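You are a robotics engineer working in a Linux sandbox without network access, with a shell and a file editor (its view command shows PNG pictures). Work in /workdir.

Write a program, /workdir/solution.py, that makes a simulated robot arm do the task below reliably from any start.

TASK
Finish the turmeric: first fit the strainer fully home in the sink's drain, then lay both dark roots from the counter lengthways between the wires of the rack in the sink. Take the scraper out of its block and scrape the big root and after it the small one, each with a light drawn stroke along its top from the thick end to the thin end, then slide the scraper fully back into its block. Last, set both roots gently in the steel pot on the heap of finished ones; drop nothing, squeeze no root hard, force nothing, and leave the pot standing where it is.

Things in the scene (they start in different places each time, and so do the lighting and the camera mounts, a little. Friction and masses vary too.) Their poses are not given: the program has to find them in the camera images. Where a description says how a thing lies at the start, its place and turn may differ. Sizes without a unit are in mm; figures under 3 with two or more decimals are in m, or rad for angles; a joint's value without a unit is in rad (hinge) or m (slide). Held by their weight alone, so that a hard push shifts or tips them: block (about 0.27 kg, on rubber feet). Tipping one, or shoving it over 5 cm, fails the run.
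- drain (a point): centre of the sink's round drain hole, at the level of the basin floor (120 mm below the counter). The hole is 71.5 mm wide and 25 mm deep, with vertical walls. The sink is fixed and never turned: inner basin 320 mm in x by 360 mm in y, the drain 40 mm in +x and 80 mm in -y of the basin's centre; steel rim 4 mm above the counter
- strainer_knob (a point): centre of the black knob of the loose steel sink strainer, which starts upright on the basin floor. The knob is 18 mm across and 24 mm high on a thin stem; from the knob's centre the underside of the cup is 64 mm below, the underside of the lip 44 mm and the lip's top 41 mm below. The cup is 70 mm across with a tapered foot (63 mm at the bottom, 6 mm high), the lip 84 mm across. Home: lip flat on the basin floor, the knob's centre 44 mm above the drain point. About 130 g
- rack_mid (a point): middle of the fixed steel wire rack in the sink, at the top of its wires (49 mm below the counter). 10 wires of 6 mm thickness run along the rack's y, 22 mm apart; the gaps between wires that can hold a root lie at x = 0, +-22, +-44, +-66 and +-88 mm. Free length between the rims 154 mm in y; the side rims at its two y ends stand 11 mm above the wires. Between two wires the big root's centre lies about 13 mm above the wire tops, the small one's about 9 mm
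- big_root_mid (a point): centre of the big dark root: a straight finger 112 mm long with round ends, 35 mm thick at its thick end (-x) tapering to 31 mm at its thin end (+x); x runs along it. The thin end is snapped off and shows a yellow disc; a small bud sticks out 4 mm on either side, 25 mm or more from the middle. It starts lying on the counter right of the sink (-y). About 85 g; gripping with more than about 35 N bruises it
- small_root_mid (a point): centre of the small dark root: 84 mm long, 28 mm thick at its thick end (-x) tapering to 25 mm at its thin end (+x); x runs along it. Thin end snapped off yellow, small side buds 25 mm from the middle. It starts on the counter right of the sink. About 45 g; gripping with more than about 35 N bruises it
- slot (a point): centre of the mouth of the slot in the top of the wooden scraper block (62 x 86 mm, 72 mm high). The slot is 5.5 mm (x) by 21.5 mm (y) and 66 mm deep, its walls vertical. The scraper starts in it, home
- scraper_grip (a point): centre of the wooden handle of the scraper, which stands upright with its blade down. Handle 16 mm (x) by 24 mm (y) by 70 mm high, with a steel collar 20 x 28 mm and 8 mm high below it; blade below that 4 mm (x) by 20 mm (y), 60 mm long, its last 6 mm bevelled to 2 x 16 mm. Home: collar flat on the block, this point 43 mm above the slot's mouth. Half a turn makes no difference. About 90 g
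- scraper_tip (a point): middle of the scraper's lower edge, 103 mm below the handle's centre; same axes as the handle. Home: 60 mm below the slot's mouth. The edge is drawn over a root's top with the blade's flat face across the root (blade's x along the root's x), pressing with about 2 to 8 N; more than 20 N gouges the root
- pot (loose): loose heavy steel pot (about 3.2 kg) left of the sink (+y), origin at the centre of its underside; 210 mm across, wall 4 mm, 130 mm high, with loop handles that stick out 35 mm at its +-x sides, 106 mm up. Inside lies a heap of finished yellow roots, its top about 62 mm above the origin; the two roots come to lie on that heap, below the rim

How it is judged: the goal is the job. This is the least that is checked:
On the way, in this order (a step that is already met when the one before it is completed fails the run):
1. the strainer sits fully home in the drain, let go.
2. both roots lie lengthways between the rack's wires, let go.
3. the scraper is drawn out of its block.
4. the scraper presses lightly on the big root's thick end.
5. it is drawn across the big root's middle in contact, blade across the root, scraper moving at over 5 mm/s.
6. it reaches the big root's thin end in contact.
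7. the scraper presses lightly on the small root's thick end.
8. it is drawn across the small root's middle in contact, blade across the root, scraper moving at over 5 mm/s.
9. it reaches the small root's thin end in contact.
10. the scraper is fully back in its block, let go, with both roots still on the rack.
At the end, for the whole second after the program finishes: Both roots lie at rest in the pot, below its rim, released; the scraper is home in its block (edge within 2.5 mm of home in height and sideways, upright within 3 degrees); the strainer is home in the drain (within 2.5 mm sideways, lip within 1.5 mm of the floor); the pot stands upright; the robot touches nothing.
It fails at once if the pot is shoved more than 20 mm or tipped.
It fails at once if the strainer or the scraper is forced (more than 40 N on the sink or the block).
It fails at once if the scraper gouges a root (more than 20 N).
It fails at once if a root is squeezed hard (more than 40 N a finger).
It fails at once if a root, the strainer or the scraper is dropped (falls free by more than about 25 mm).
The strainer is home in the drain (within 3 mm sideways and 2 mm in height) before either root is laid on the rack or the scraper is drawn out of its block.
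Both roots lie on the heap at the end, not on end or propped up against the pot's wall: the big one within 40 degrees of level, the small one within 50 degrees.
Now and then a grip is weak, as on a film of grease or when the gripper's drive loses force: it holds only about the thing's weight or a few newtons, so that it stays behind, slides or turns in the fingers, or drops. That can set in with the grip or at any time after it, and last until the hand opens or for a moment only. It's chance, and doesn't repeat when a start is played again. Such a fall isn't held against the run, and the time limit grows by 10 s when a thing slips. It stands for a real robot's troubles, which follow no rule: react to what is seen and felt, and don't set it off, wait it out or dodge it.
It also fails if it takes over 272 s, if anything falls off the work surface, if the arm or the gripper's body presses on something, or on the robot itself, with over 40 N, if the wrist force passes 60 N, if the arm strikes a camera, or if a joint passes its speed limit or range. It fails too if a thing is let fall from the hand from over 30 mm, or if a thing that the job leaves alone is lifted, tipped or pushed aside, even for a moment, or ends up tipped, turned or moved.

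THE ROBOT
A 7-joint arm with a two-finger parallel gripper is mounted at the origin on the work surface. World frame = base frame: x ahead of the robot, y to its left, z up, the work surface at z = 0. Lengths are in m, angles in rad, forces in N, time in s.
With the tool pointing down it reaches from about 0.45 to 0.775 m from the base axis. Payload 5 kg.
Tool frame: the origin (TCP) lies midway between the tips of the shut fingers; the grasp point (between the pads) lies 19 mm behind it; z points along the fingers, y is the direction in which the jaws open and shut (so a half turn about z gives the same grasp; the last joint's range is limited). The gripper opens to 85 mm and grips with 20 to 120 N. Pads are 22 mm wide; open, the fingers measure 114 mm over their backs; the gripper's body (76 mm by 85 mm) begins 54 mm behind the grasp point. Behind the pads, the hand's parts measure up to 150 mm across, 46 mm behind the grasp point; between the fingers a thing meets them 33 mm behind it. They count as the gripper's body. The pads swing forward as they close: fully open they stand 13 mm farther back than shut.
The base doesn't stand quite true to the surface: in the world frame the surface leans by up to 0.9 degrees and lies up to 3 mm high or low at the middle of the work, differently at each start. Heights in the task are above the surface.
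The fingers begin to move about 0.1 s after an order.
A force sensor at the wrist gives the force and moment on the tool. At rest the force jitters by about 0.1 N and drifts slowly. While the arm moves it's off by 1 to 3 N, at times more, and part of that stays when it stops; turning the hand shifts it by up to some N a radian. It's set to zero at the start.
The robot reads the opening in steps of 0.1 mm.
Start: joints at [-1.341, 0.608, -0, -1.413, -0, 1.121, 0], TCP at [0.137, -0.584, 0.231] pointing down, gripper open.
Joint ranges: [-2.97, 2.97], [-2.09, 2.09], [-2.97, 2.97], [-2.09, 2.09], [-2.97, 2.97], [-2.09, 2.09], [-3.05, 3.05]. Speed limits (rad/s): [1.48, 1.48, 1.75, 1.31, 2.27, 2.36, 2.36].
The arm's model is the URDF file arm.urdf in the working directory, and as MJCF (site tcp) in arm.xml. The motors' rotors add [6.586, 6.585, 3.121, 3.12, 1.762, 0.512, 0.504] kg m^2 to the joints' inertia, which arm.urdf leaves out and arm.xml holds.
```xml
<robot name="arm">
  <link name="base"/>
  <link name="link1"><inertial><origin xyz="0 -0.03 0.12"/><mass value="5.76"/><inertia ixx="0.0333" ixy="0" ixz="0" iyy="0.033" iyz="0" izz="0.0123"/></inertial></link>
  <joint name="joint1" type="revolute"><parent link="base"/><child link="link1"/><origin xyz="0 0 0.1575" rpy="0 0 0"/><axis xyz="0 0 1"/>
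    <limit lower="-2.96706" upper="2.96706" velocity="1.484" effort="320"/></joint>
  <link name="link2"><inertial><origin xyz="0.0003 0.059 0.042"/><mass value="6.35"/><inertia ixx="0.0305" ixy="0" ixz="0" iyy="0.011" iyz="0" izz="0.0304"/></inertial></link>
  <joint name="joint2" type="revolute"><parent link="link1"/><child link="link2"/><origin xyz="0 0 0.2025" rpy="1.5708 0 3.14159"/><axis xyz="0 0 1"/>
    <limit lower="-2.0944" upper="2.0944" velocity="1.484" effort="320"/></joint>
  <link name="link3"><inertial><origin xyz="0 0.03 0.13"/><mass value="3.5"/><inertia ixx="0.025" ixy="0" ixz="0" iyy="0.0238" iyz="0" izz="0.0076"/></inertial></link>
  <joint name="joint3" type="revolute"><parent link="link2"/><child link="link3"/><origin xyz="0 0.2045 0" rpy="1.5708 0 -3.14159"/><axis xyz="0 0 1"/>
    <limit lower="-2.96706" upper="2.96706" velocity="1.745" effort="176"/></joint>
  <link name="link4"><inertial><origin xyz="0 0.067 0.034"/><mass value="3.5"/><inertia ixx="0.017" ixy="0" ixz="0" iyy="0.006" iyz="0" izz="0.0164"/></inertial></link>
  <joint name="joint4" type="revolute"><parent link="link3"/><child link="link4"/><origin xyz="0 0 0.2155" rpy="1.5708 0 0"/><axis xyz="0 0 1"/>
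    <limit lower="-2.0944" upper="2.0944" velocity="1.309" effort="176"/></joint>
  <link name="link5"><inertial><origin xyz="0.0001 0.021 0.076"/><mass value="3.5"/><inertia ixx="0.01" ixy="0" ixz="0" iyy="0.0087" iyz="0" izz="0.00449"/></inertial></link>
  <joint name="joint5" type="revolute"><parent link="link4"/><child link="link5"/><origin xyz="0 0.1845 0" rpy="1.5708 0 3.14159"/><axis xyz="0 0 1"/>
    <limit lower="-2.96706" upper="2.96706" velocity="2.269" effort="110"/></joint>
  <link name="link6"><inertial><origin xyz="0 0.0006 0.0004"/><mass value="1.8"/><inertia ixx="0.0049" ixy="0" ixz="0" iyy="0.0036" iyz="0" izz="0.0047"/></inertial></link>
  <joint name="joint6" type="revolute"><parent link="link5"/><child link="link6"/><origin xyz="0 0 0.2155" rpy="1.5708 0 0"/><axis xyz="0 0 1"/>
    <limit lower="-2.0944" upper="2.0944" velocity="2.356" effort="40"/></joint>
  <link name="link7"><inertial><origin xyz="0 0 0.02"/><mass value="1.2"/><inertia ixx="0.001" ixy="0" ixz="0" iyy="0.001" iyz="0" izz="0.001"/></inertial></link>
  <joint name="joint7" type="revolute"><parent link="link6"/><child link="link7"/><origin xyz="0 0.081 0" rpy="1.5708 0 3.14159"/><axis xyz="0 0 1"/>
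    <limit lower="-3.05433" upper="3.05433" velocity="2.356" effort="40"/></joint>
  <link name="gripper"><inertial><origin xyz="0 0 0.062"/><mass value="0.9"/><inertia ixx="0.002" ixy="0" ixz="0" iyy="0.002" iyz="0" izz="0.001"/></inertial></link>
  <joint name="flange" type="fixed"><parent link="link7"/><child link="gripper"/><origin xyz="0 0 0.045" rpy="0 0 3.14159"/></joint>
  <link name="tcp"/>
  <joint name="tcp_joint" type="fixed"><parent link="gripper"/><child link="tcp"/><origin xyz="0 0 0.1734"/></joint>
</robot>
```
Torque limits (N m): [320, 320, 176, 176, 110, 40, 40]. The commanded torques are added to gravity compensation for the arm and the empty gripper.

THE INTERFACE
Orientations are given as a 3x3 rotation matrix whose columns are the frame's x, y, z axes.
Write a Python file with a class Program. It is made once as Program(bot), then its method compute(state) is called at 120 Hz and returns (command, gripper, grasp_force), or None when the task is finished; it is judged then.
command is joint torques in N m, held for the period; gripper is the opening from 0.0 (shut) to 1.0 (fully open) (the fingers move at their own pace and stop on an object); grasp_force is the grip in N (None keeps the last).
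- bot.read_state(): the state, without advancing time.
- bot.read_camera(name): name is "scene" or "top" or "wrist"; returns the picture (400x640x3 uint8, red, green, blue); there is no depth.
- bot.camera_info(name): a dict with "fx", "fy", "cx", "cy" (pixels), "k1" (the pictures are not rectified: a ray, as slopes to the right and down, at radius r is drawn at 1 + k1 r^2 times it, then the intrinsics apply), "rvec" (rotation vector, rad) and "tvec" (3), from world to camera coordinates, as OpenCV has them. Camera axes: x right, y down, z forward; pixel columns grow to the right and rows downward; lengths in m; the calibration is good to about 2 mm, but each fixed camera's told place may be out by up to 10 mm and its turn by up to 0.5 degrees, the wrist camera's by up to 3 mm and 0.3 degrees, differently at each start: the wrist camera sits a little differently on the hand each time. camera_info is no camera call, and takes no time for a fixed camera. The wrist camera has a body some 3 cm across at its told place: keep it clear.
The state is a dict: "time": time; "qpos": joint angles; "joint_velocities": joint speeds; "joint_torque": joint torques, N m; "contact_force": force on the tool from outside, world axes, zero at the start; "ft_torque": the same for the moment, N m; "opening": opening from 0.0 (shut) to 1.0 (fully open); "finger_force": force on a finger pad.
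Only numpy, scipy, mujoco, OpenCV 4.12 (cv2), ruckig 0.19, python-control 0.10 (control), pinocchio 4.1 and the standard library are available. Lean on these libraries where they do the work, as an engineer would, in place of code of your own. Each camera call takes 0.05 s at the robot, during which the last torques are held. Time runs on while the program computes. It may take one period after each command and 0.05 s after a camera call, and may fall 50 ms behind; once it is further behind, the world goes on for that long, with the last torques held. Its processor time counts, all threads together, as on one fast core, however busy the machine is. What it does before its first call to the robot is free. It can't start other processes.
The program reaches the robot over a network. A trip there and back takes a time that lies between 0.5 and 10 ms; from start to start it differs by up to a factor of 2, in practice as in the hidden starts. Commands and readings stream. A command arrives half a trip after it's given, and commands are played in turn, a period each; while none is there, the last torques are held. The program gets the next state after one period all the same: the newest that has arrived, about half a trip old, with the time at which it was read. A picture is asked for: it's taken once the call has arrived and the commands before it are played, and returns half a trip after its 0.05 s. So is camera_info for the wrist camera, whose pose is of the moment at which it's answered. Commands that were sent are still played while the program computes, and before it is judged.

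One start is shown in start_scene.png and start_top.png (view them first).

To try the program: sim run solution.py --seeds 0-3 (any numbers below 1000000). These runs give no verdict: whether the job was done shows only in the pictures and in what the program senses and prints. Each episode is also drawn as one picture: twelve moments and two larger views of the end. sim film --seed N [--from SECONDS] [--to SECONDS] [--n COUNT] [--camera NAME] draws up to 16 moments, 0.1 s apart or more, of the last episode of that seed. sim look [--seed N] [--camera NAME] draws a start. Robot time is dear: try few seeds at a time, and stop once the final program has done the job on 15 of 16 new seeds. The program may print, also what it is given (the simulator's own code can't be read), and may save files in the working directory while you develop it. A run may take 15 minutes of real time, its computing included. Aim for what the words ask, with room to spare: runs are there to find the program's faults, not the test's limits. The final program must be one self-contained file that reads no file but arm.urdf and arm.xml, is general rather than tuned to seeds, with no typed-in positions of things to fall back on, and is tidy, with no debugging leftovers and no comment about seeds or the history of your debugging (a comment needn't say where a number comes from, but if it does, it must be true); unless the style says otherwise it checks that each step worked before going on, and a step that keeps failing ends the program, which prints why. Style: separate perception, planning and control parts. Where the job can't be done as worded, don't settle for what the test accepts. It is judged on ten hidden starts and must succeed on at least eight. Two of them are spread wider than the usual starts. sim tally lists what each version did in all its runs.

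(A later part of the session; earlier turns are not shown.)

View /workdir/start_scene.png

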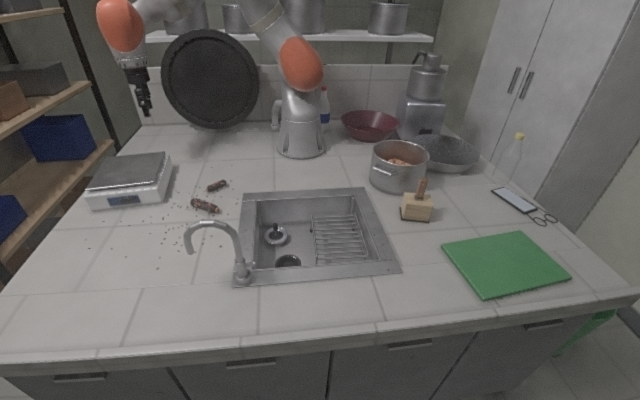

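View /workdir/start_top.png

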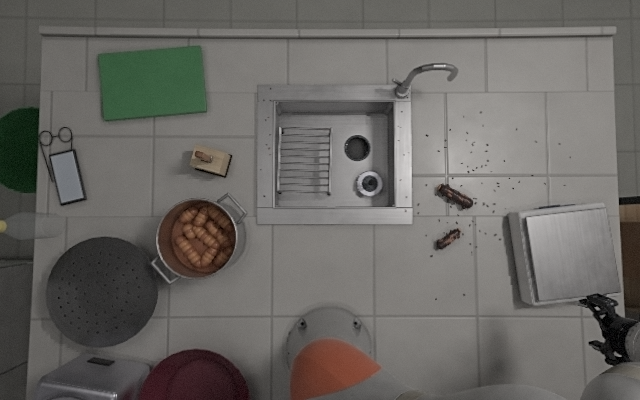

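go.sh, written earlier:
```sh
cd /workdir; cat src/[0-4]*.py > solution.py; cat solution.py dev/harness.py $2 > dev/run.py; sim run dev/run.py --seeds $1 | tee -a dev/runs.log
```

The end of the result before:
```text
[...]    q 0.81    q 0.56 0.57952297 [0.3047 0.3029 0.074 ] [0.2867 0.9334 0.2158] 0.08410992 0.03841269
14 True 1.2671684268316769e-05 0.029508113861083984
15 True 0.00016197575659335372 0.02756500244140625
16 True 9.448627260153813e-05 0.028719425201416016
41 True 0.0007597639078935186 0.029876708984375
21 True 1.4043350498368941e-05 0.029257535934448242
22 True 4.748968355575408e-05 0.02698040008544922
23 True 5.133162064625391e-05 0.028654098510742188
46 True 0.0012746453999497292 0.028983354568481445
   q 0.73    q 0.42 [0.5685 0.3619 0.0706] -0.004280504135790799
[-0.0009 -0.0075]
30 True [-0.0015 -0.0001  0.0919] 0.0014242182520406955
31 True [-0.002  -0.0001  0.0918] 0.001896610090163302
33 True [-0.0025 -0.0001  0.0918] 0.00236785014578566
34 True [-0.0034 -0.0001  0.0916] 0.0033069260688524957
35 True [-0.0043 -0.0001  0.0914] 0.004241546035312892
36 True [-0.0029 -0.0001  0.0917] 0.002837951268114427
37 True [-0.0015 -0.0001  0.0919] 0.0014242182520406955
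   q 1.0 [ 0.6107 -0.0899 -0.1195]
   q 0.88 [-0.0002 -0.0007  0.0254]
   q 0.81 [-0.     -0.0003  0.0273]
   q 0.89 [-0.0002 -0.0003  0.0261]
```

```bash
cd /workdir; dev/py - <<'E'
from lib import *
L,V=load(25065);rows=[]
for lo,hi in((.33,.43),(.66,.76)):
  o={'red':[],'shade':[],'raw':[]}
  for i in (29,30,31,33,34,35,37):
    v=V[i];eye=v.tool.local(v.camera.p);b=np.linspace(lo,hi,100);arc=eye*(1,0,1)+.146*np.c_[-np.sin(b),0*b,np.cos(b)]
    st=v.tool.apply([arc+y*EY for y in np.linspace(-.004,.004,7)]);v.raw=v._colour[...,0]-v._colour[...,1]
    for k in o:o[k].append(v.at(k,st).mean(0))
  rows+=[(k,np.array(o[k]).T) for k in o]
plot(np.arange(100.),rows,W=1000)
E
```

View /workdir/dev/m.png

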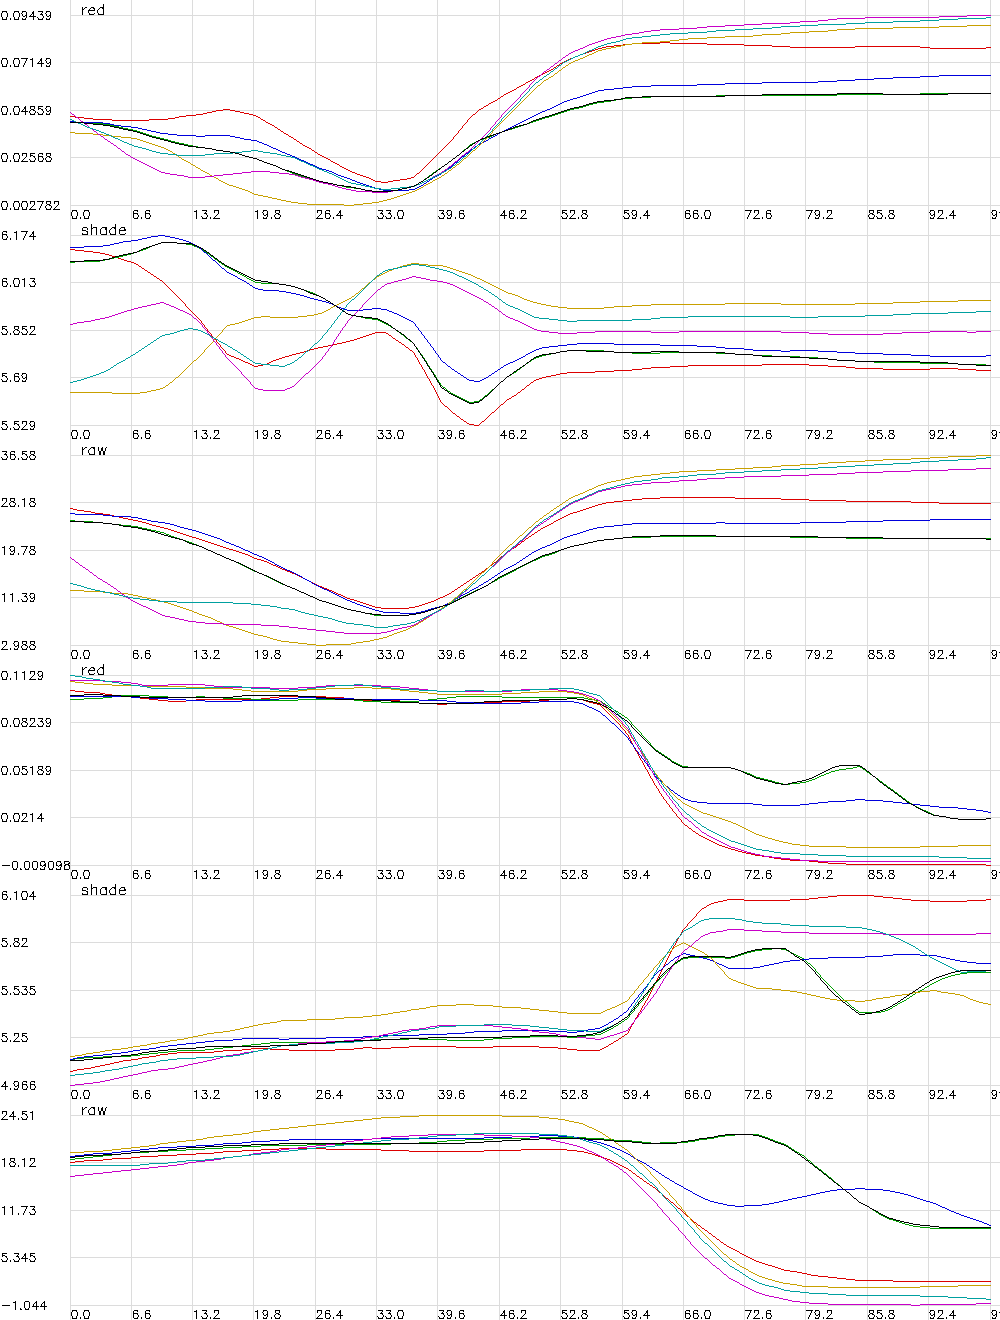

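```bash
cd /workdir; dev/py - <<'E'
from ed import *
sub(1,"(self.red - 0.05) / 0.025","(self.red - self.yellow - 0.008) / 0.02")
sub(1,'''        lit = minimum_filter1d(view.at("shade", strip), 13, axis=1) > np.log(75)''','''        brightness = np.exp(view.at("shade", strip))
        lit = minimum_filter1d(brightness, 17, axis=1) > 75''')
block(1,"        wood = np.median(red[:, middle","        return np.array(ends)",'''        if np.median(red[:, middle - 20:middle + 20]) < 0.04:
            return None
        ends = []
        # The steel collar's brightness is fickle, so its edge is placed by colour alone.
        for way, limit, signal in ((-1, 0.033, red * brightness), (1, 0.045, red)):
            beyond = ((red < limit) & lit)[:, middle::way]
            beyond[:, -20] = True
            # A warm background can only lengthen a run of wood, so the short ones are trusted.
            runs = beyond.argmax(axis=1)
            shortest = np.argsort(runs)[:4]
            run = max(runs[shortest[1]], 14)
            fall = -gaussian_filter1d(signal[shortest, middle::way].mean(axis=0), 2, order=1)
            ends.append(bearings[middle::way][run - 14 + fall[run - 14:run + 6].argmax()])
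''')
sub(1,'''    if quality < 0.5:
        raise StepFailed(f"the {root.name}''','''    if quality < 0.35:
        raise StepFailed(f"the {root.name}''')
block(3,"    def held_root(self","    def pick_root",'''    def watch_root(self, held):
        """Update a root's pose in the hand."""
        view = yield from self.cameras.wrist()
        if not held.update(view, self.scene.root_channel(view.tool.p)):
            raise StepFailed(f"the {held.root.name} is not in the fingers as it should be")

''')
sub(3,"came along; returns its pose in the tool frame.","came along; returns it as a HeldRoot.")
block(3,"        held = root.moved(arm.target.inverse())","    def rack_seat",'''        root = root.moved(arm.target.inverse())
        root = root.at(root.centre * (1, 0, 1), unit(root.axis * (1, 0, 1)))
        held = HeldRoot((yield from self.cameras.wrist()), root)
        yield from arm.move(arm.target.shifted(0.018 * UP), speed=0.06)
        yield from self.watch_root(held)
        if held.slip > 0.003:
            raise StepFailed(f"the {root.name} slid in the fingers")
        self.carried = root.name
        return held

    def lay_root(self, held, seat, doubt):
        """Set the held root down by feel, level, its centre on seat give or take doubt in height.

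        The seat's axes are those of an upright hand lined up with the root.
        """
        arm, name = self.arm, held.root.name

        def tool_over(height):
            """Tool pose with the root as level as the hand can make it, its low end this high."""
            pitch = np.arctan(held.root.axis[2] / held.root.axis[0])
            axes = seat.R @ turn(np.clip(pitch, -0.45, 0.45) * (abs(pitch) > 0.07) * EY)
            droop = abs(axes[2] @ held.root.axis) * (held.root.length / 2 - held.root.radius)
            return Pose(seat.p + (height + droop) * UP - axes @ held.root.centre, axes)

        underside = held.root.spine(3) + held.root.radius * UP
        yield from self.hand.travel(tool_over(doubt + 0.03), [underside], 0.035, name)
        yield from self.watch_root(held)
        if held.slip > 0.003:
            print(f"The {name} has shifted in the fingers; allowing for that.")
            doubt += 0.006
        yield from arm.move(tool_over(doubt), speed=0.08)
        yield from arm.tare()
        yield from arm.slide_down(tool_over(-doubt - 0.005).p[2], force=2.5, speed=0.01)
        arm.check_grip()
        yield from arm.release(0.012)
        self.scene.roots[name] = held.root.moved(arm.target)
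        self.carried = None

''')
block(3,"    def scrape_roots",None,'''    def scrape_roots(self):
        if self.unscraped:
            if self.roots_disturbed:
                yield from self.persist("seeing to the roots on the rack", self.rerack_roots)
            yield from self.draw_scraper()
            self.roots_disturbed = True
            while self.unscraped:
                yield from self.stroke(self.scene.roots[self.unscraped[0]])
                del self.unscraped[0]
            yield from self.stow_scraper()
        if (yield from self.measure_block()) > 0.005:
            yield from self.draw_scraper()
            raise StepFailed("the scraper was not fully home")
''')
sub(3,"        self.unscraped = [","        self.roots_disturbed = False   # whether the scraper has been near since they were seen\n        self.unscraped = [")
sub(3,"    def heap_seat",'''    def rerack_roots(self):
        if self.roots_disturbed:
            self.roots_disturbed = False
            yield from self.check_rack(list(self.scene.roots))
        yield from self.rack_roots()

    def heap_seat''')
sub(3,'''    def measure_block(self):
''','''    def measure_block(self):
        """Measure the slot; returns how far above home the scraper stands in it."""
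''')
sub(3,'''        return views

    def draw_s''','''        rise = scraper_rise(views, scene.slot)
        if rise is None:
            raise JobFailed("the scraper fell out of the hand")
        scene.scraper_home = True
        return rise

    def draw_s''')
sub(3,"        yaw = self.hand.yaw_along(scene.slot.p, scene.slot.R[:, 1])\n","        scene.scraper_home = True\n        yaw = self.hand.yaw_along(scene.slot.p, scene.slot.R[:, 1])\n")
sub(3,"        scene.scraper_home = True\n        return rise","        return rise")
s=open('dev/harness.py').read().replace(' fit_held_root','')+'''
_u2=HeldRoot.update
def _upd2(s,v,c):
    r=_u2(s,v,c);_note('heldroot',r,_fmt(s.root),'slip %.4f'%s.slip);return r
HeldRoot.update=_upd2
'''
open('dev/harness.py','w').write(s)
E
dev/py dev/t3.py | tail -n 13; time bash dev/go.sh 2-5
```

```text
   q 0.73    q 0.68 [0.5685 0.3619 0.0706] -0.002012550205757465
[ 0.0011 -0.0075]
30 True [ 0.0003 -0.0001  0.0922] 0.0004771322463125314
31 True [-0.0001 -0.0001  0.0921] 0.0
33 True [ 0.0001 -0.0001  0.092 ] 0.00025297956798747977
34 True [ 0.0001 -0.0001  0.092 ] 0.00025297956798747977
35 True [ 0.0001 -0.0001  0.092 ] 0.00025297956798747977
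36 True [ 0.0001 -0.0001  0.092 ] 0.00025297956798747977
37 True [ 0.0003 -0.0001  0.0922] 0.0004771322463125314
   q 1.0 [ 0.6107 -0.0899 -0.1195]
   q 0.88 [-0.0002 -0.0007  0.0254]
   q 0.81 [-0.     -0.0003  0.0273]
   q 0.89 [-0.0002 -0.0003  0.0261]
seed 2: ran (103.66 s, 1.44 s of it while the program computed)
  peaks (forces smoothed over 0.04 s; joint_speed as a share of its limit): {'wrist_N': 11.16, 'joint_speed': 0.7}
  printed:
    [0.0 v-1] id 25065
    [11.7 v4] Setback in measuring the sink: the hand met something on its way.
    [48.1 v18] Setback in laying the roots on the rack: the big root slid in the fingers.
    [84.2 v32] Setback in laying the roots on the rack: the big root does not lie between two wires.
    [88.7 v36] Setback in laying the roots on the rack: the big root does not lie between two wires.
    [93.2 v40] Setback in laying the roots on the rack: the big root does not lie between two wires.
    [97.6 v44] Setback in laying the roots on the rack: the big root does not lie between two wires.
    [102.1 v48] Setback in laying the roots on the rack: the big root does not lie between two wires.
    [102.1 v48] Stopped: 6 tries failed at laying the roots on the rack: the big root does not lie between two wires
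seed 3: stopped at 231.39 s: the program stopped with an error, or used up its computing time (231.39 s, 0.97 s of it while the program computed)
  peaks (forces smoothed over 0.04 s; joint_speed as a share of its limit): {'wrist_N': 7.37, 'joint_speed': 0.73}
  printed:
    Traceback (most recent call last):
      File "/workdir/dev/run.py", line 1788, in compute
        if r is None or st['time']>270 and not s.n:s.n=1;s.save()
                                                         ~~~~~~^^
      File "/workdir/dev/run.py", line 1821, in _save
        def _save(s):_s(s);open('dev/data/%s.txt'%s.id,'w').write('\n'.join(_X)+'\n')
                     ~~^^^
      File "/workdir/dev/run.py", line 1782, in save
        def save(s):_pk.dump((_LOG,_VIEWS),open('dev/data/%s.pkl'%s.id,'wb'))
                    ~~~~~~~~^^^^^^^^^^^^^^^^^^^^^^^^^^^^^^^^^^^^^^^^^^^^^^^^^
    OSError: [Errno 27] File too large
    [0.0 v-1] id 25065
    [91.8 v33] Setback in scraping the roots: the scraper slid 13 mm in the fingers.
    [126.8 v45] Setback in scraping the roots: the scraper slid 12 mm in the fingers.
    [161.8 v57] Setback in scraping the roots: the scraper slid 12 mm in the fingers.
    [196.7 v69] Setback in scraping the roots: the scraper slid 10 mm in the fingers.
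    [231.3 v81] Setback in scraping the roots: the scraper slid 9 mm in the fingers.
    [231.3 v81] Stopped: 5 tries failed at scraping the roots: the scraper slid 9 mm in the fingers
seed 4: ran (212.46 s, 1.03 s of it while the program computed)
  peaks (forces smoothed over 0.04 s; joint_speed as a share of its limit): {'wrist_N': 9.19, 'joint_speed': 0.7}
  printed:
    [0.0 v-1] id 25065
    [36.9 v13] Setback in laying the roots on the rack: it slipped out of the fingers.
    [37.4 v13] Setback in laying the roots on the rack: the hand met something on its way.
    [94.7 v35] Setback in scraping the roots: the scraper slid 16 mm in the fingers.
    [122.4 v46] Setback in scraping the roots: the scraper slid 14 mm in the fingers.
    [210.8 v78] Done: the strainer and the scraper are home and both scraped roots are in the pot.
seed 5: ran (250.68 s, 0.54 s of it while the program computed)
  peaks (forces smoothed over 0.04 s; joint_speed as a share of its limit): {'wrist_N': 7.71, 'joint_speed': 0.74}
  printed:
    [0.0 v-1] id 25065
    [123.9 v42] Setback in scraping the roots: the scraper does not go into its slot.
    [155.1 v50] Setback in scraping the roots: the scraper does not go into its slot.
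    [186.6 v58] Setback in scraping the roots: the scraper does not go into its slot.
    [217.7 v66] Setback in scraping the roots: the scraper does not go into its slot.
    [249.2 v74] Setback in scraping the roots: the scraper does not go into its slot.
    [249.2 v74] Stopped: 5 tries failed at scraping the roots: the scraper does not go into its slot
seed 2 drawn, picture: /workdir/pics/film_8_2.png
seed 3 drawn, picture: /workdir/pics/film_8_3.png
seed 4 drawn, picture: /workdir/pics/film_8_4.png
seed 5 drawn, picture: /workdir/pics/film_8_5.png
4 run

real	5m33.505s
user	0m0.027s
sys	0m0.013s
```

```bash
cd /workdir; wc -l solution.py; ls -la dev/data; cut -c1-190 dev/data/25065.txt | head -90; dev/py -c "
from lib import *
L,V=load(25065);print(len(V));sheet(V[24:40],4,crop=(100,400,170,480),z=1.4)"
```

View /workdir/dev/m.png

View /workdir/pics/film_8_2.png

```text
1767 solution.py
total 78432
drwxr-xr-x 2 agent agent     4096 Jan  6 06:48 .
drwxr-xr-x 3 agent agent     4096 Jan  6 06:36 ..
-rw-r--r-- 1 agent agent 62260257 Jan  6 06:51 25065.pkl
-rw-r--r-- 1 agent agent    15710 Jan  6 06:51 25065.txt
-rw-r--r-- 1 agent agent 18025745 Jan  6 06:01 survey.pkl
[0.0 v-1] >>> id 25065
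[0.7 v0] spot_root 0.9126 big c[ 0.594  -0.286   0.0165] a[0.94 0.34 0.  ] q0.00
[0.7 v0] spot_root 0.8973 sma c[ 0.39   -0.337   0.0133] a[1. 0. 0.] q0.00
[8.0 v4] calibrate_on_sink P[ 0.6103 -0.0782 -0.1209] yaw0.000 z[ 0.031 -0.002] P[ 0.4819 -0.0565 -0.1004] yaw0.000 z[ 0.031 -0.002] P[ 0.0736 -0.0086 -0.1442] yaw1.569 z[-0.296  0.   ] q0.9
[10.8 v4] touch True moved [ 0.      0.     -0.0065] Fz -0.5..7.5 Fxy 0.9 ff 5.2 open 0.0000
[13.2 v4] grip None moved [0. 0. 0.] Fz -0.4..5.5 Fxy 0.9 ff 39.5 open 0.0166
[13.9 v5] fit_strainer P[ 0.4829 -0.0569 -0.089 ] yaw0.000 z[ 0.012 -0.029] q0.86
[15.5 v6] fit_strainer P[ 0.6105 -0.0785 -0.0897] yaw0.000 z[-0.019  0.037] q0.91
[19.1 v6] slide_down None moved [-0.     -0.     -0.0299] Fz -0.5..10.6 Fxy 2.0 ff 40.3 open 0.0166
[26.1 v8] fit_strainer P[ 0.6105 -0.0781 -0.1183] yaw0.000 z[ 0.006 -0.033] q1.00
[28.5 v10] locate_rack P[ 0.5252  0.0969 -0.0494] yaw0.020 z[0. 0.] q0.00
[31.2 v12] spot_root 0.8472 big c[ 0.5953 -0.2882  0.0165] a[0.94 0.34 0.  ] q0.00
[31.2 v12] disc_colour 0.0016 q0.00
[31.2 v12] disc_colour 0.0703 q0.00
[31.2 v12] fit_root big c[ 0.5964 -0.288   0.0151] a[0.94 0.33 0.01] q0.85
[33.6 v12] touch False moved [ 0.     0.    -0.022] Fz -0.7..0.9 Fxy 0.7 ff 0.0 open 0.0490
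[34.3 v12] grip None moved [0. 0. 0.] Fz -0.2..4.6 Fxy 0.9 ff 24.1 open 0.0325
[35.4 v14] heldroot True big c[ 0.002  0.    -0.012] a[ 1.    0.   -0.01] slip 0.0000
[38.2 v15] heldroot True big c[ 0.0024  0.     -0.0119] a[ 1.  0. -0.] slip 0.0005
[39.7 v15] slide_down None moved [ 0.0001 -0.     -0.0029] Fz 0.2..3.3 Fxy 1.5 ff 24.2 open 0.0325
[43.1 v17] spot_root 0.7846 big c[ 0.6143  0.0997 -0.032 ] a[0. 1. 0.] q0.00
[43.1 v17] disc_colour 0.0174 q0.00
[43.1 v17] disc_colour 0.0902 q0.00
[43.1 v17] fit_root big c[ 0.6145  0.0986 -0.0313] a[-0.02  1.    0.01] q0.83
[46.1 v19] spot_root 0.8526 sma c[ 0.3913 -0.3392  0.0133] a[1. 0. 0.] q0.00
[46.1 v19] disc_colour 0.0011 q0.00
[46.1 v19] disc_colour 0.0411 q0.00
[46.1 v19] fit_root sma c[ 0.3905 -0.3387  0.0101] a[ 1.   -0.02 -0.03] q0.85
[48.4 v19] touch False moved [ 0.     0.    -0.022] Fz -0.7..1.4 Fxy 0.6 ff 0.0 open 0.0425
[49.0 v19] grip None moved [0. 0. 0.] Fz -0.1..5.6 Fxy 0.9 ff 23.3 open 0.0260
[50.2 v21] heldroot True sma c[ 0.0022  0.     -0.0087] a[1.   0.   0.02] slip 0.0002
[53.1 v22] heldroot True sma c[ 0.0023  0.     -0.0087] a[1.   0.   0.03] slip 0.0003
[54.9 v22] slide_down None moved [ 0.0003 -0.     -0.0041] Fz -0.2..2.6 Fxy 1.5 ff 23.1 open 0.0260
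[58.2 v24] spot_root 0.7978 big c[ 0.6155  0.0996 -0.0313] a[0. 1. 0.] q0.00
[58.2 v24] disc_colour 0.0172 q0.00
[58.2 v24] disc_colour 0.0922 q0.00
[58.2 v24] fit_root big c[ 0.6144  0.0991 -0.0318] a[-0.01  1.   -0.03] q0.86
[58.2 v24] spot_root 0.6505 sma c[ 0.5265  0.0979 -0.0367] a[0. 1. 0.] q0.00
[58.2 v24] disc_colour 0.0147 q0.00
[58.2 v24] disc_colour 0.0599 q0.00
[58.2 v24] fit_root sma c[ 0.5271  0.0974 -0.0375] a[ 0.02  1.   -0.08] q0.77
[61.9 v26] fit_block P[0.6166 0.3348 0.0785] yaw-2.784 z[0. 0.] q0.92
[61.9 v26] scraper_rise -0.0037 q0.62
[64.8 v26] grip None moved [0. 0. 0.] Fz -0.4..2.5 Fxy 0.9 ff 58.7 open 0.0153
[65.6 v27] slide_up None moved [0.     0.     0.0131] Fz -2.1..2.2 Fxy 0.9 ff 58.7 open 0.0153
[66.0 v28] scraper True [-0.      0.     -0.0118] edge [-0.0002  0.      0.0912] slip 0.0002
[67.7 v28] slide_up None moved [0.     0.     0.0572] Fz -1.7..0.5 Fxy 1.0 ff 58.4 open 0.0153
[68.0 v29] scraper True [ 0.     0.    -0.012] edge [0.    0.    0.091] slip 0.0000
[70.8 v30] scraper True [-0.      0.     -0.0119] edge [-0.0007  0.      0.0911] slip 0.0007
[72.3 v30] touch False moved [ 0.     0.    -0.033] Fz -0.5..1.0 Fxy 0.6 ff 58.4 open 0.0153
[74.0 v30] touch True moved [ 0.      0.     -0.0089] Fz -0.4..3.1 Fxy 0.5 ff 58.9 open 0.0153
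[78.9 v30] draw 1.0000 moved [-0.001   0.0804 -0.0036] Fz 1.6..5.8 Fxy 2.1 ff 59.2 open 0.0153
[79.6 v31] scraper True [-0.      0.     -0.0118] edge [-0.0002  0.      0.0912] slip 0.0002
[81.7 v32] scraper True [-0.0001  0.     -0.012 ] edge [-0.0011  0.      0.091 ] slip 0.0011
[83.2 v32] touch False moved [ 0.     0.    -0.033] Fz -1.0..1.1 Fxy 0.9 ff 58.4 open 0.0153
[84.8 v32] touch True moved [ 0.      0.     -0.0083] Fz -0.5..2.7 Fxy 0.5 ff 58.9 open 0.0153
[88.5 v32] draw 1.0000 moved [ 0.0014  0.0588 -0.0032] Fz 1.9..6.1 Fxy 2.3 ff 59.2 open 0.0153
[89.2 v33] scraper True [ 0.      0.     -0.0118] edge [0.0003 0.     0.0912] slip 0.0004
[89.6 v34] scraper True [ 0.     0.    -0.012] edge [0.    0.    0.091] slip 0.0000
[92.0 v35] scraper True [-0.001  0.     0.009] edge [-0.0233  0.      0.1096] slip 0.0298
[96.0 v35] slide_down None moved [ 0.      0.     -0.0309] Fz -0.5..4.8 Fxy 0.8 ff 58.9 open 0.0153
[96.3 v36] scraper True [-0.0007  0.      0.0002] edge [-0.0146  0.      0.1022] slip 0.0184
[97.2 v36] slide_up None moved [0.     0.     0.0228] Fz -0.6..5.5 Fxy 0.7 ff 59.0 open 0.0153
[100.2 v36] slide_down None moved [ 0.      0.     -0.0214] Fz -0.7..4.6 Fxy 0.6 ff 58.9 open 0.0153
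[100.5 v37] scraper True [-0.0009  0.      0.0045] edge [-0.0192  0.      0.1058] slip 0.0242
[101.5 v37] slide_up None moved [0.     0.     0.0265] Fz -0.8..5.4 Fxy 0.9 ff 59.0 open 0.0153
[104.8 v37] slide_down None moved [ 0.      0.     -0.0271] Fz -0.5..4.6 Fxy 0.6 ff 58.9 open 0.0153
[105.1 v38] scraper True [-0.0007  0.      0.0002] edge [-0.0146  0.      0.1022] slip 0.0184
[106.1 v38] slide_up None moved [0.     0.     0.0235] Fz -0.7..5.5 Fxy 0.7 ff 59.1 open 0.0153
[109.0 v38] slide_down None moved [ 0.     0.    -0.022] Fz -0.4..4.8 Fxy 0.6 ff 59.1 open 0.0153
[109.3 v39] scraper True [-0.0008  0.      0.0046] edge [-0.0187  0.      0.106 ] slip 0.0240
[110.3 v39] slide_up None moved [0.     0.     0.0272] Fz -0.6..6.1 Fxy 1.2 ff 59.3 open 0.0153
[113.7 v39] slide_down None moved [ 0.      0.     -0.0264] Fz -0.3..4.6 Fxy 0.7 ff 59.0 open 0.0153
[114.0 v40] scraper True [-0.0007  0.      0.0005] edge [-0.0143  0.      0.1025] slip 0.0184
[114.9 v40] slide_up None moved [0.    0.    0.023] Fz -0.4..5.6 Fxy 0.7 ff 59.1 open 0.0153
[117.8 v40] slide_down None moved [ 0.      0.     -0.0215] Fz -0.3..4.7 Fxy 0.7 ff 59.0 open 0.0153
[118.1 v41] scraper True [-0.0009  0.      0.0045] edge [-0.0192  0.      0.1058] slip 0.0242
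[119.1 v41] slide_up None moved [-0.      0.      0.0263] Fz -0.9..5.8 Fxy 1.1 ff 59.3 open 0.0153
[122.7 v41] slide_down None moved [ 0.      0.     -0.0278] Fz -0.3..4.5 Fxy 0.6 ff 59.0 open 0.0153
[123.0 v42] scraper True [-0.0007  0.      0.0005] edge [-0.0143  0.      0.1025] slip 0.0184
[123.9 v42] slide_up None moved [0.     0.     0.0248] Fz -0.5..5.7 Fxy 0.6 ff 59.2 open 0.0153
[123.9 v42] >>> Setback in scraping the roots: the scraper does not go into its slot.
[124.2 v43] scraper True [-0.0007  0.      0.0003] edge [-0.0148  0.      0.1024] slip 0.0186
[127.3 v43] slide_down None moved [ 0.      0.     -0.0222] Fz -0.5..4.5 Fxy 0.7 ff 59.0 open 0.0153
[127.6 v44] scraper True [-0.0008  0.      0.0044] edge [-0.0186  0.      0.1059] slip 0.0238
[128.6 v44] slide_up None moved [0.    0.    0.027] Fz -0.7..5.5 Fxy 0.7 ff 59.2 open 0.0153
[131.9 v44] slide_down None moved [ 0.      0.     -0.0258] Fz -0.3..4.4 Fxy 0.6 ff 58.9 open 0.0153
[132.2 v45] scraper True [-0.0007  0.      0.0003] edge [-0.0148  0.      0.1024] slip 0.0186
[133.1 v45] slide_up None moved [0.     0.     0.0225] Fz -0.2..5.2 Fxy 0.8 ff 59.0 open 0.0153
[136.0 v45] slide_down None moved [ 0.      0.     -0.0228] Fz -0.4..4.6 Fxy 0.8 ff 59.0 open 0.0153
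75
```

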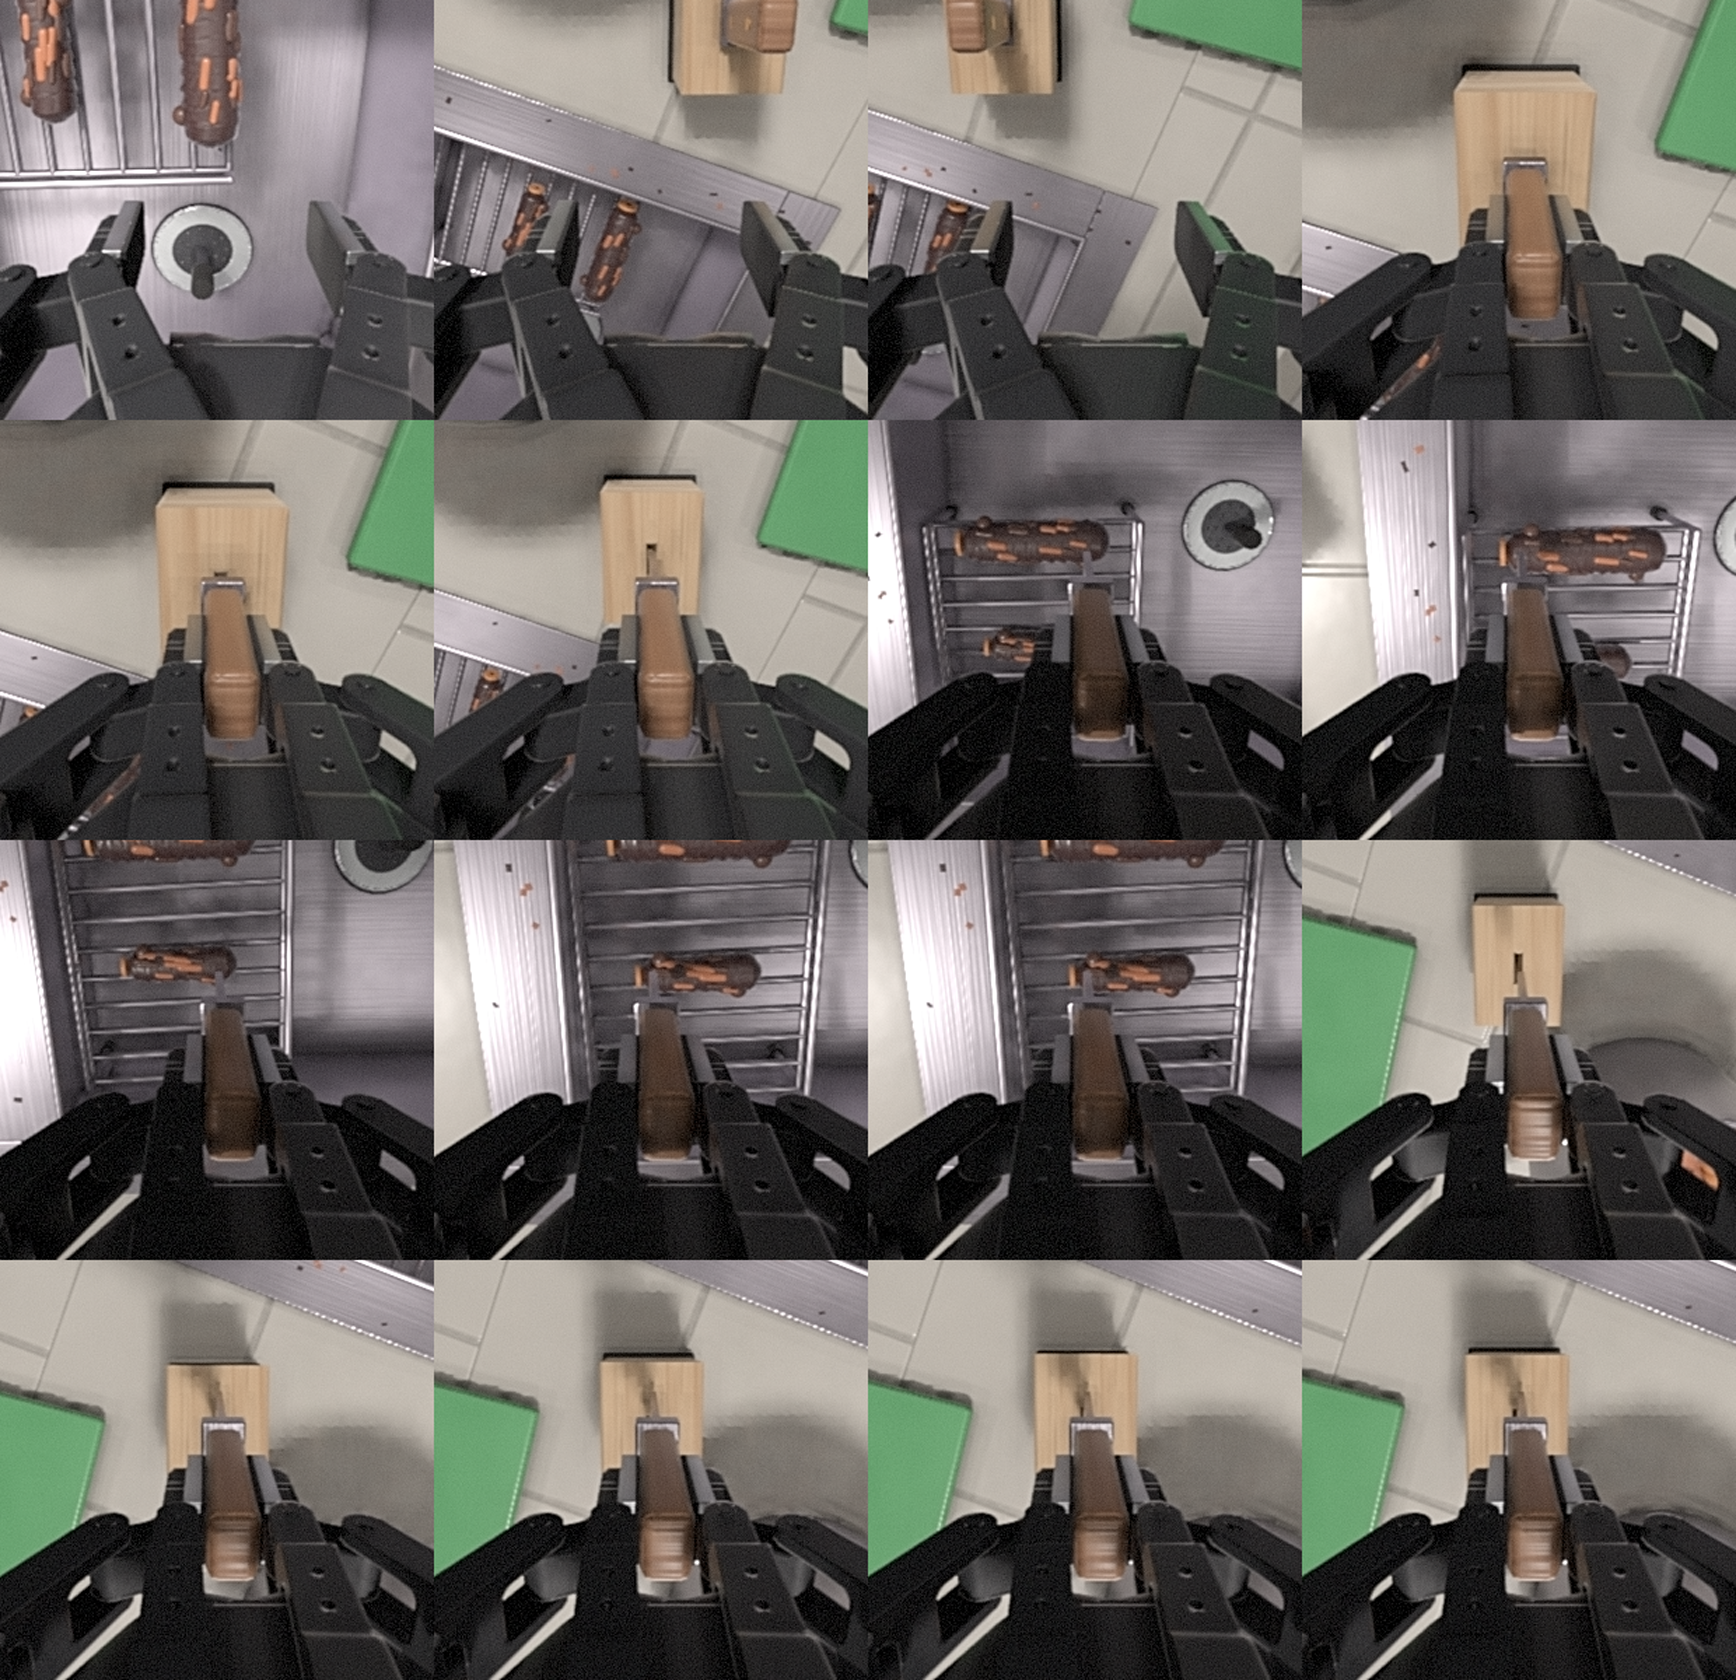

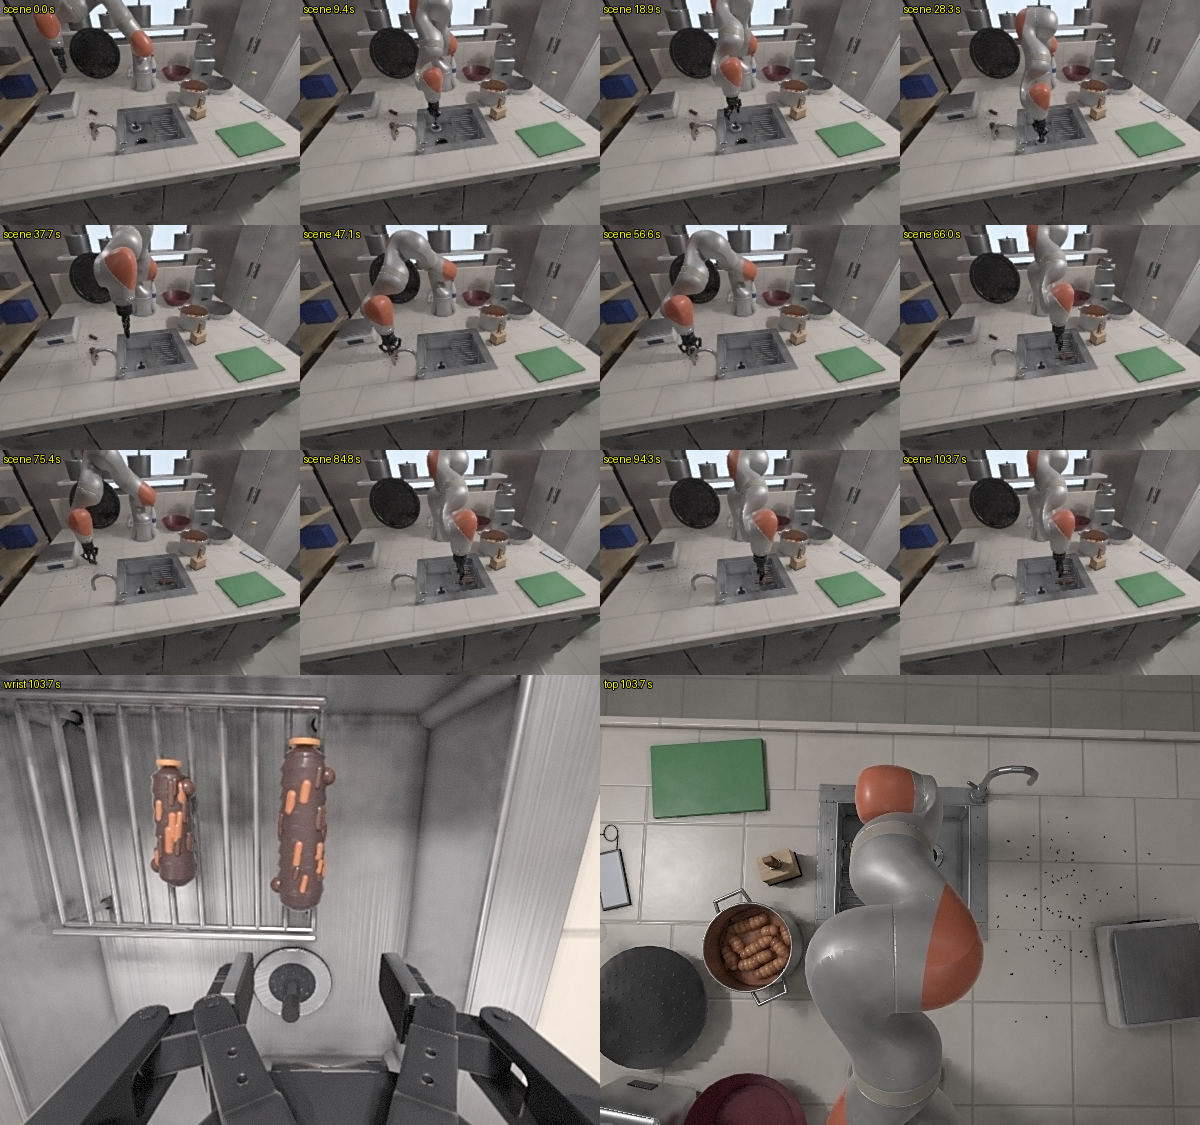

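```bash
cd /workdir; wc -l src/*; grep -n "^def \|^class \|    def " solution.py | awk -F: '{print $2}' | sort | uniq -d; dev/py - <<'E'
from ed import *
block(1,"class HeldScraper:","    @property\n    def edge",'''class HeldScraper:
    """Follows the scraper's pose in the tool frame by the bearings of its handle's two ends."""
    CORNERS = np.array(list(product((0,), (-1, 1), (-1, 1)))) * (HANDLE_HALF - 0.001)

    def __init__(self, view, pose):
        self.first = self.pose = pose
        self.eye = view.tool.local(view.camera.p)
        self.seen = self._seen_bearings(view)
        if self.seen is None:
            raise StepFailed("the scraper's handle is not between the fingers")
        self.offset = self.seen - self._bearings(pose)

    def _bearings(self, pose):
        rays = pose.apply(self.CORNERS) - self.eye
        bearings = np.arctan2(-rays[:, 0], rays[:, 2])
        return np.array([bearings.min(), bearings.max()])

    def _seen_bearings(self, view):
        """Where the wood begins and ends along the line midway between the fingers."""
        bearings = np.arange(0.0, 0.8, 0.001)
        to_pads = GRASP_POINT - self.eye
        rays = np.c_[-np.sin(bearings), 0 * bearings, np.cos(bearings)]
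        arc = self.eye * (1, 0, 1) + np.linalg.norm(to_pads) * rays
        strip = view.tool.apply([arc + y * EY for y in np.linspace(-0.004, 0.004, 7)])
        red, yellow, shade = (np.median(gaussian_filter1d(view.at(c, strip), 1.5, axis=1), axis=0)
                              for c in ("red", "yellow", "shade"))
        lit = minimum_filter1d(shade, 17) > np.log(75)   # deep shadow has no colour
        middle = np.searchsorted(bearings, np.arctan2(-to_pads[0], to_pads[2] + 0.015))
        wood = np.clip((np.minimum(red, 1.6 * yellow) - 0.014) / 0.012, -1, 1) * lit
        steel = np.flatnonzero(((red < 0.033) & lit)[10:middle - 15]) + 10
        top = middle + np.cumsum(wood[middle:-10]).argmax()
        if not steel.size or wood[steel[-1]:top].sum() < 60:
            return None
        # The collar's brightness is fickle, so its edge is placed by colour alone.
        rise = gaussian_filter1d(red * np.exp(shade), 2, order=1)
        fall = -gaussian_filter1d(red, 2, order=1)
        return bearings[[steel[-1] - 6 + rise[steel[-1] - 6:steel[-1] + 14].argmax(),
                         top - 20 + fall[top - 20:top + 5].argmax()]]

    def update(self, view, resting_on=None):
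        """Returns whether the handle is still between the fingers.

        resting_on is the height of a surface that the edge is felt to stand on.
        """
        seen = self._seen_bearings(view)
        if seen is None:
            return False
        # The collar's end has steel behind it wherever the hand is, so it alone tells a slip.
        if abs(seen[0] - self.seen[0]) < 0.0045 and resting_on is None:
            return True

        def residuals(x):
            pose = slipped(x, GRASP_POINT) @ self.first
            collar, top = (self._bearings(pose) + self.offset - seen) / 0.001
            felt = 0
            if resting_on is not None:
                felt = ((view.tool @ pose).apply(-HANDLE_TO_EDGE * UP)[2] - resting_on) / 0.0007
                top = np.arcsinh(top)
            return np.r_[collar, top, felt, x / (0.002, 0.015, 0.2)]

        x = least_squares(residuals, np.zeros(3), x_scale=(0.001, 0.001, 0.02)).x
        self.seen, self.pose = seen, slipped(x, GRASP_POINT) @ self.first
        return True

''')
block(3,"    def stow_scraper","    def scrape_roots",'''    def stow_scraper(self):
        """Slide the scraper home, feeling along the slot if the edge lands on the block."""
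        arm, slot, scraper = self.arm, self.scene.slot, self.scraper
        blade = HANDLE_TO_EDGE - HANDLE_OVER_SLOT

        def tool_for(offset, height):
            """Tool pose with the scraper upright and its edge this high over the slot."""
            return Pose(slot.apply((*offset, height + HANDLE_TO_EDGE)), slot.R) @ scraper.pose.inverse()

        def edge():
            return slot.local(arm.target.apply(scraper.edge))

        yield from self.watch_scraper()
        if np.hypot(*edge()[:2]) > 0.03:
            yield from self.carry_scraper(tool_for((0, 0), 0.04))
            yield from self.watch_scraper()
        for offset in ((0, 0), (0, 0), (0, 0.004), (0, -0.004), (0.002, 0), (-0.002, 0),
                       (0, 0.008), (0, -0.008)):
            if edge()[2] > 0.002:
                height = max(edge()[2], 0.008) if scraper.slip else 0.008
                yield from arm.move(tool_for(offset, height), speed=0.06)
            yield from arm.tare()
            yield from arm.slide_down(tool_for(offset, -blade - 0.01).p[2], force=4, speed=0.013)
            yield from self.watch_scraper()
            if edge()[2] < 0.012 - blade:
                yield from arm.release(0.02)
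                self.scraper, self.scene.scraper_home = None, True
                return
            if edge()[2] > -0.025:
                yield from self.watch_scraper(resting_on=slot.p[2])
            yield from arm.slide_up(max(0.008 - edge()[2], 0.004), 0.03)
        raise StepFailed("the scraper does not go into its slot")

''')
sub(3,"def watch_scraper(self):","def watch_scraper(self, resting_on=None):")
sub(3,"self.scraper.update((yield from self.cameras.wrist())):","self.scraper.update((yield from self.cameras.wrist()), resting_on):")
sub(3,"abs(z - self.seat_height(root)) < 0.007","abs(z - self.seat_height(root)) < 0.012")
sub(3,"doubt=0.007","doubt=0.009")
sub(3,"        wanted = scene.basin[0] + (0.04 if root.name == BIG_ROOT.name else -0.04)","""        middle = np.clip(scene.rack.p[0], scene.basin[0] - 0.025, scene.basin[0] + 0.025)
        wanted = middle + 2 * WIRE_PITCH * (1 if root.name == BIG_ROOT.name else -1)""")
sub(3,"(y < margin - 0.13), counter + 0.22)","(y < margin - 0.16), counter + 0.21)")
sub(3,"self.scene.heights(swept, 0.03, without)","self.scene.heights(swept, 0.022, without)")
sub(3,"        views = yield from self.hand.look_twice(scene.strainer.p, np.pi / 2, 0.15)","        floor = np.r_[scene.basin[0], scene.drain[1] + 0.04, scene.drain[2]]\n        views = yield from self.hand.look_twice(floor, np.pi / 2, 0.15)")
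sub(2,"start_force, bumped = self.raw_force.copy(), False","start_force, bumped = self.raw_calm_force.copy(), False")
sub(2,"np.linalg.norm(push) - 8)","np.linalg.norm(push) - 12)")
sub(2,"allowed_force = 12 + 4 *","allowed_force = 14 + 4 *")
s=open('dev/harness.py').read().replace("['fx']*1e4%1e5","['tvec'][2]*1e7%1e4").replace("def _upd(s,v):\n    r=_u(s,v);","def _upd(s,v,z=None):\n    r=_u(s,v,z);").replace("'slip %.4f'%s.slip);return r\nHeldS","'slip %.4f'%s.slip,s._seen_bearings(v),z);return r\nHeldS")
s=s.replace("def save(s):_pk.dump((_LOG,_VIEWS),open('dev/data/%s.pkl'%s.id,'wb'))","""def save(s):
        _pk.dump((np.array(_LOG),_VIEWS[:60]),open('dev/data/%s.pkl'%s.id,'wb'));_pk.dump(_VIEWS[60:140],open('dev/data/%s.pk2'%s.id,'wb'))""")
s=s.replace("        a=s.arm;_LOG","        if sum('Setback' in x for x in _X)>=4:r=None\n        a=s.arm;_LOG")
open('dev/harness.py','w').write(s)
s=open('dev/lib.py').read().replace(";o=[]\n",";o=[]\n    if os.path.exists('dev/data/%s.pk2'%i):V+=pickle.load(open('dev/data/%s.pk2'%i,'rb'))\n")
open('dev/lib.py','w').write(s)
E
dev/py - <<'E'
from lib import *
L,V=load(25065)
h=HeldScraper(V[27],Pose(np.array([0,0,-.012]),np.array([[0,1,0],[1,0,0],[0,0,-1.]])))
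for i in range(27,44):print(i,h._seen_bearings(V[i]))
E
sim film --seed 3 --from 78 --to 92 --n 8 --camera wrist
```

```text
  148 src/0_head.py
  626 src/1_perc.py
  325 src/2_ctrl.py
  651 src/3_plan.py
   17 src/4_prog.py
 1767 total
    def __init__(self)
    def __init__(self, bot, arm)
    def model(x)
    def slip(self)
27 [0.357 0.696]
28 [0.358 0.696]
29 [0.357 0.697]
30 [0.36  0.696]
31 [0.355 0.696]
32 [0.36  0.696]
33 [0.36  0.696]
34 [0.361 0.696]
35 [0.358 0.697]
36 [0.357 0.697]
37 [0.357 0.697]
38 [0.357 0.697]
39 [0.356 0.697]
40 [0.357 0.697]
41 [0.356 0.697]
42 [0.357 0.697]
43 [0.357 0.697]
picture: /workdir/pics/part_0_3.png
```

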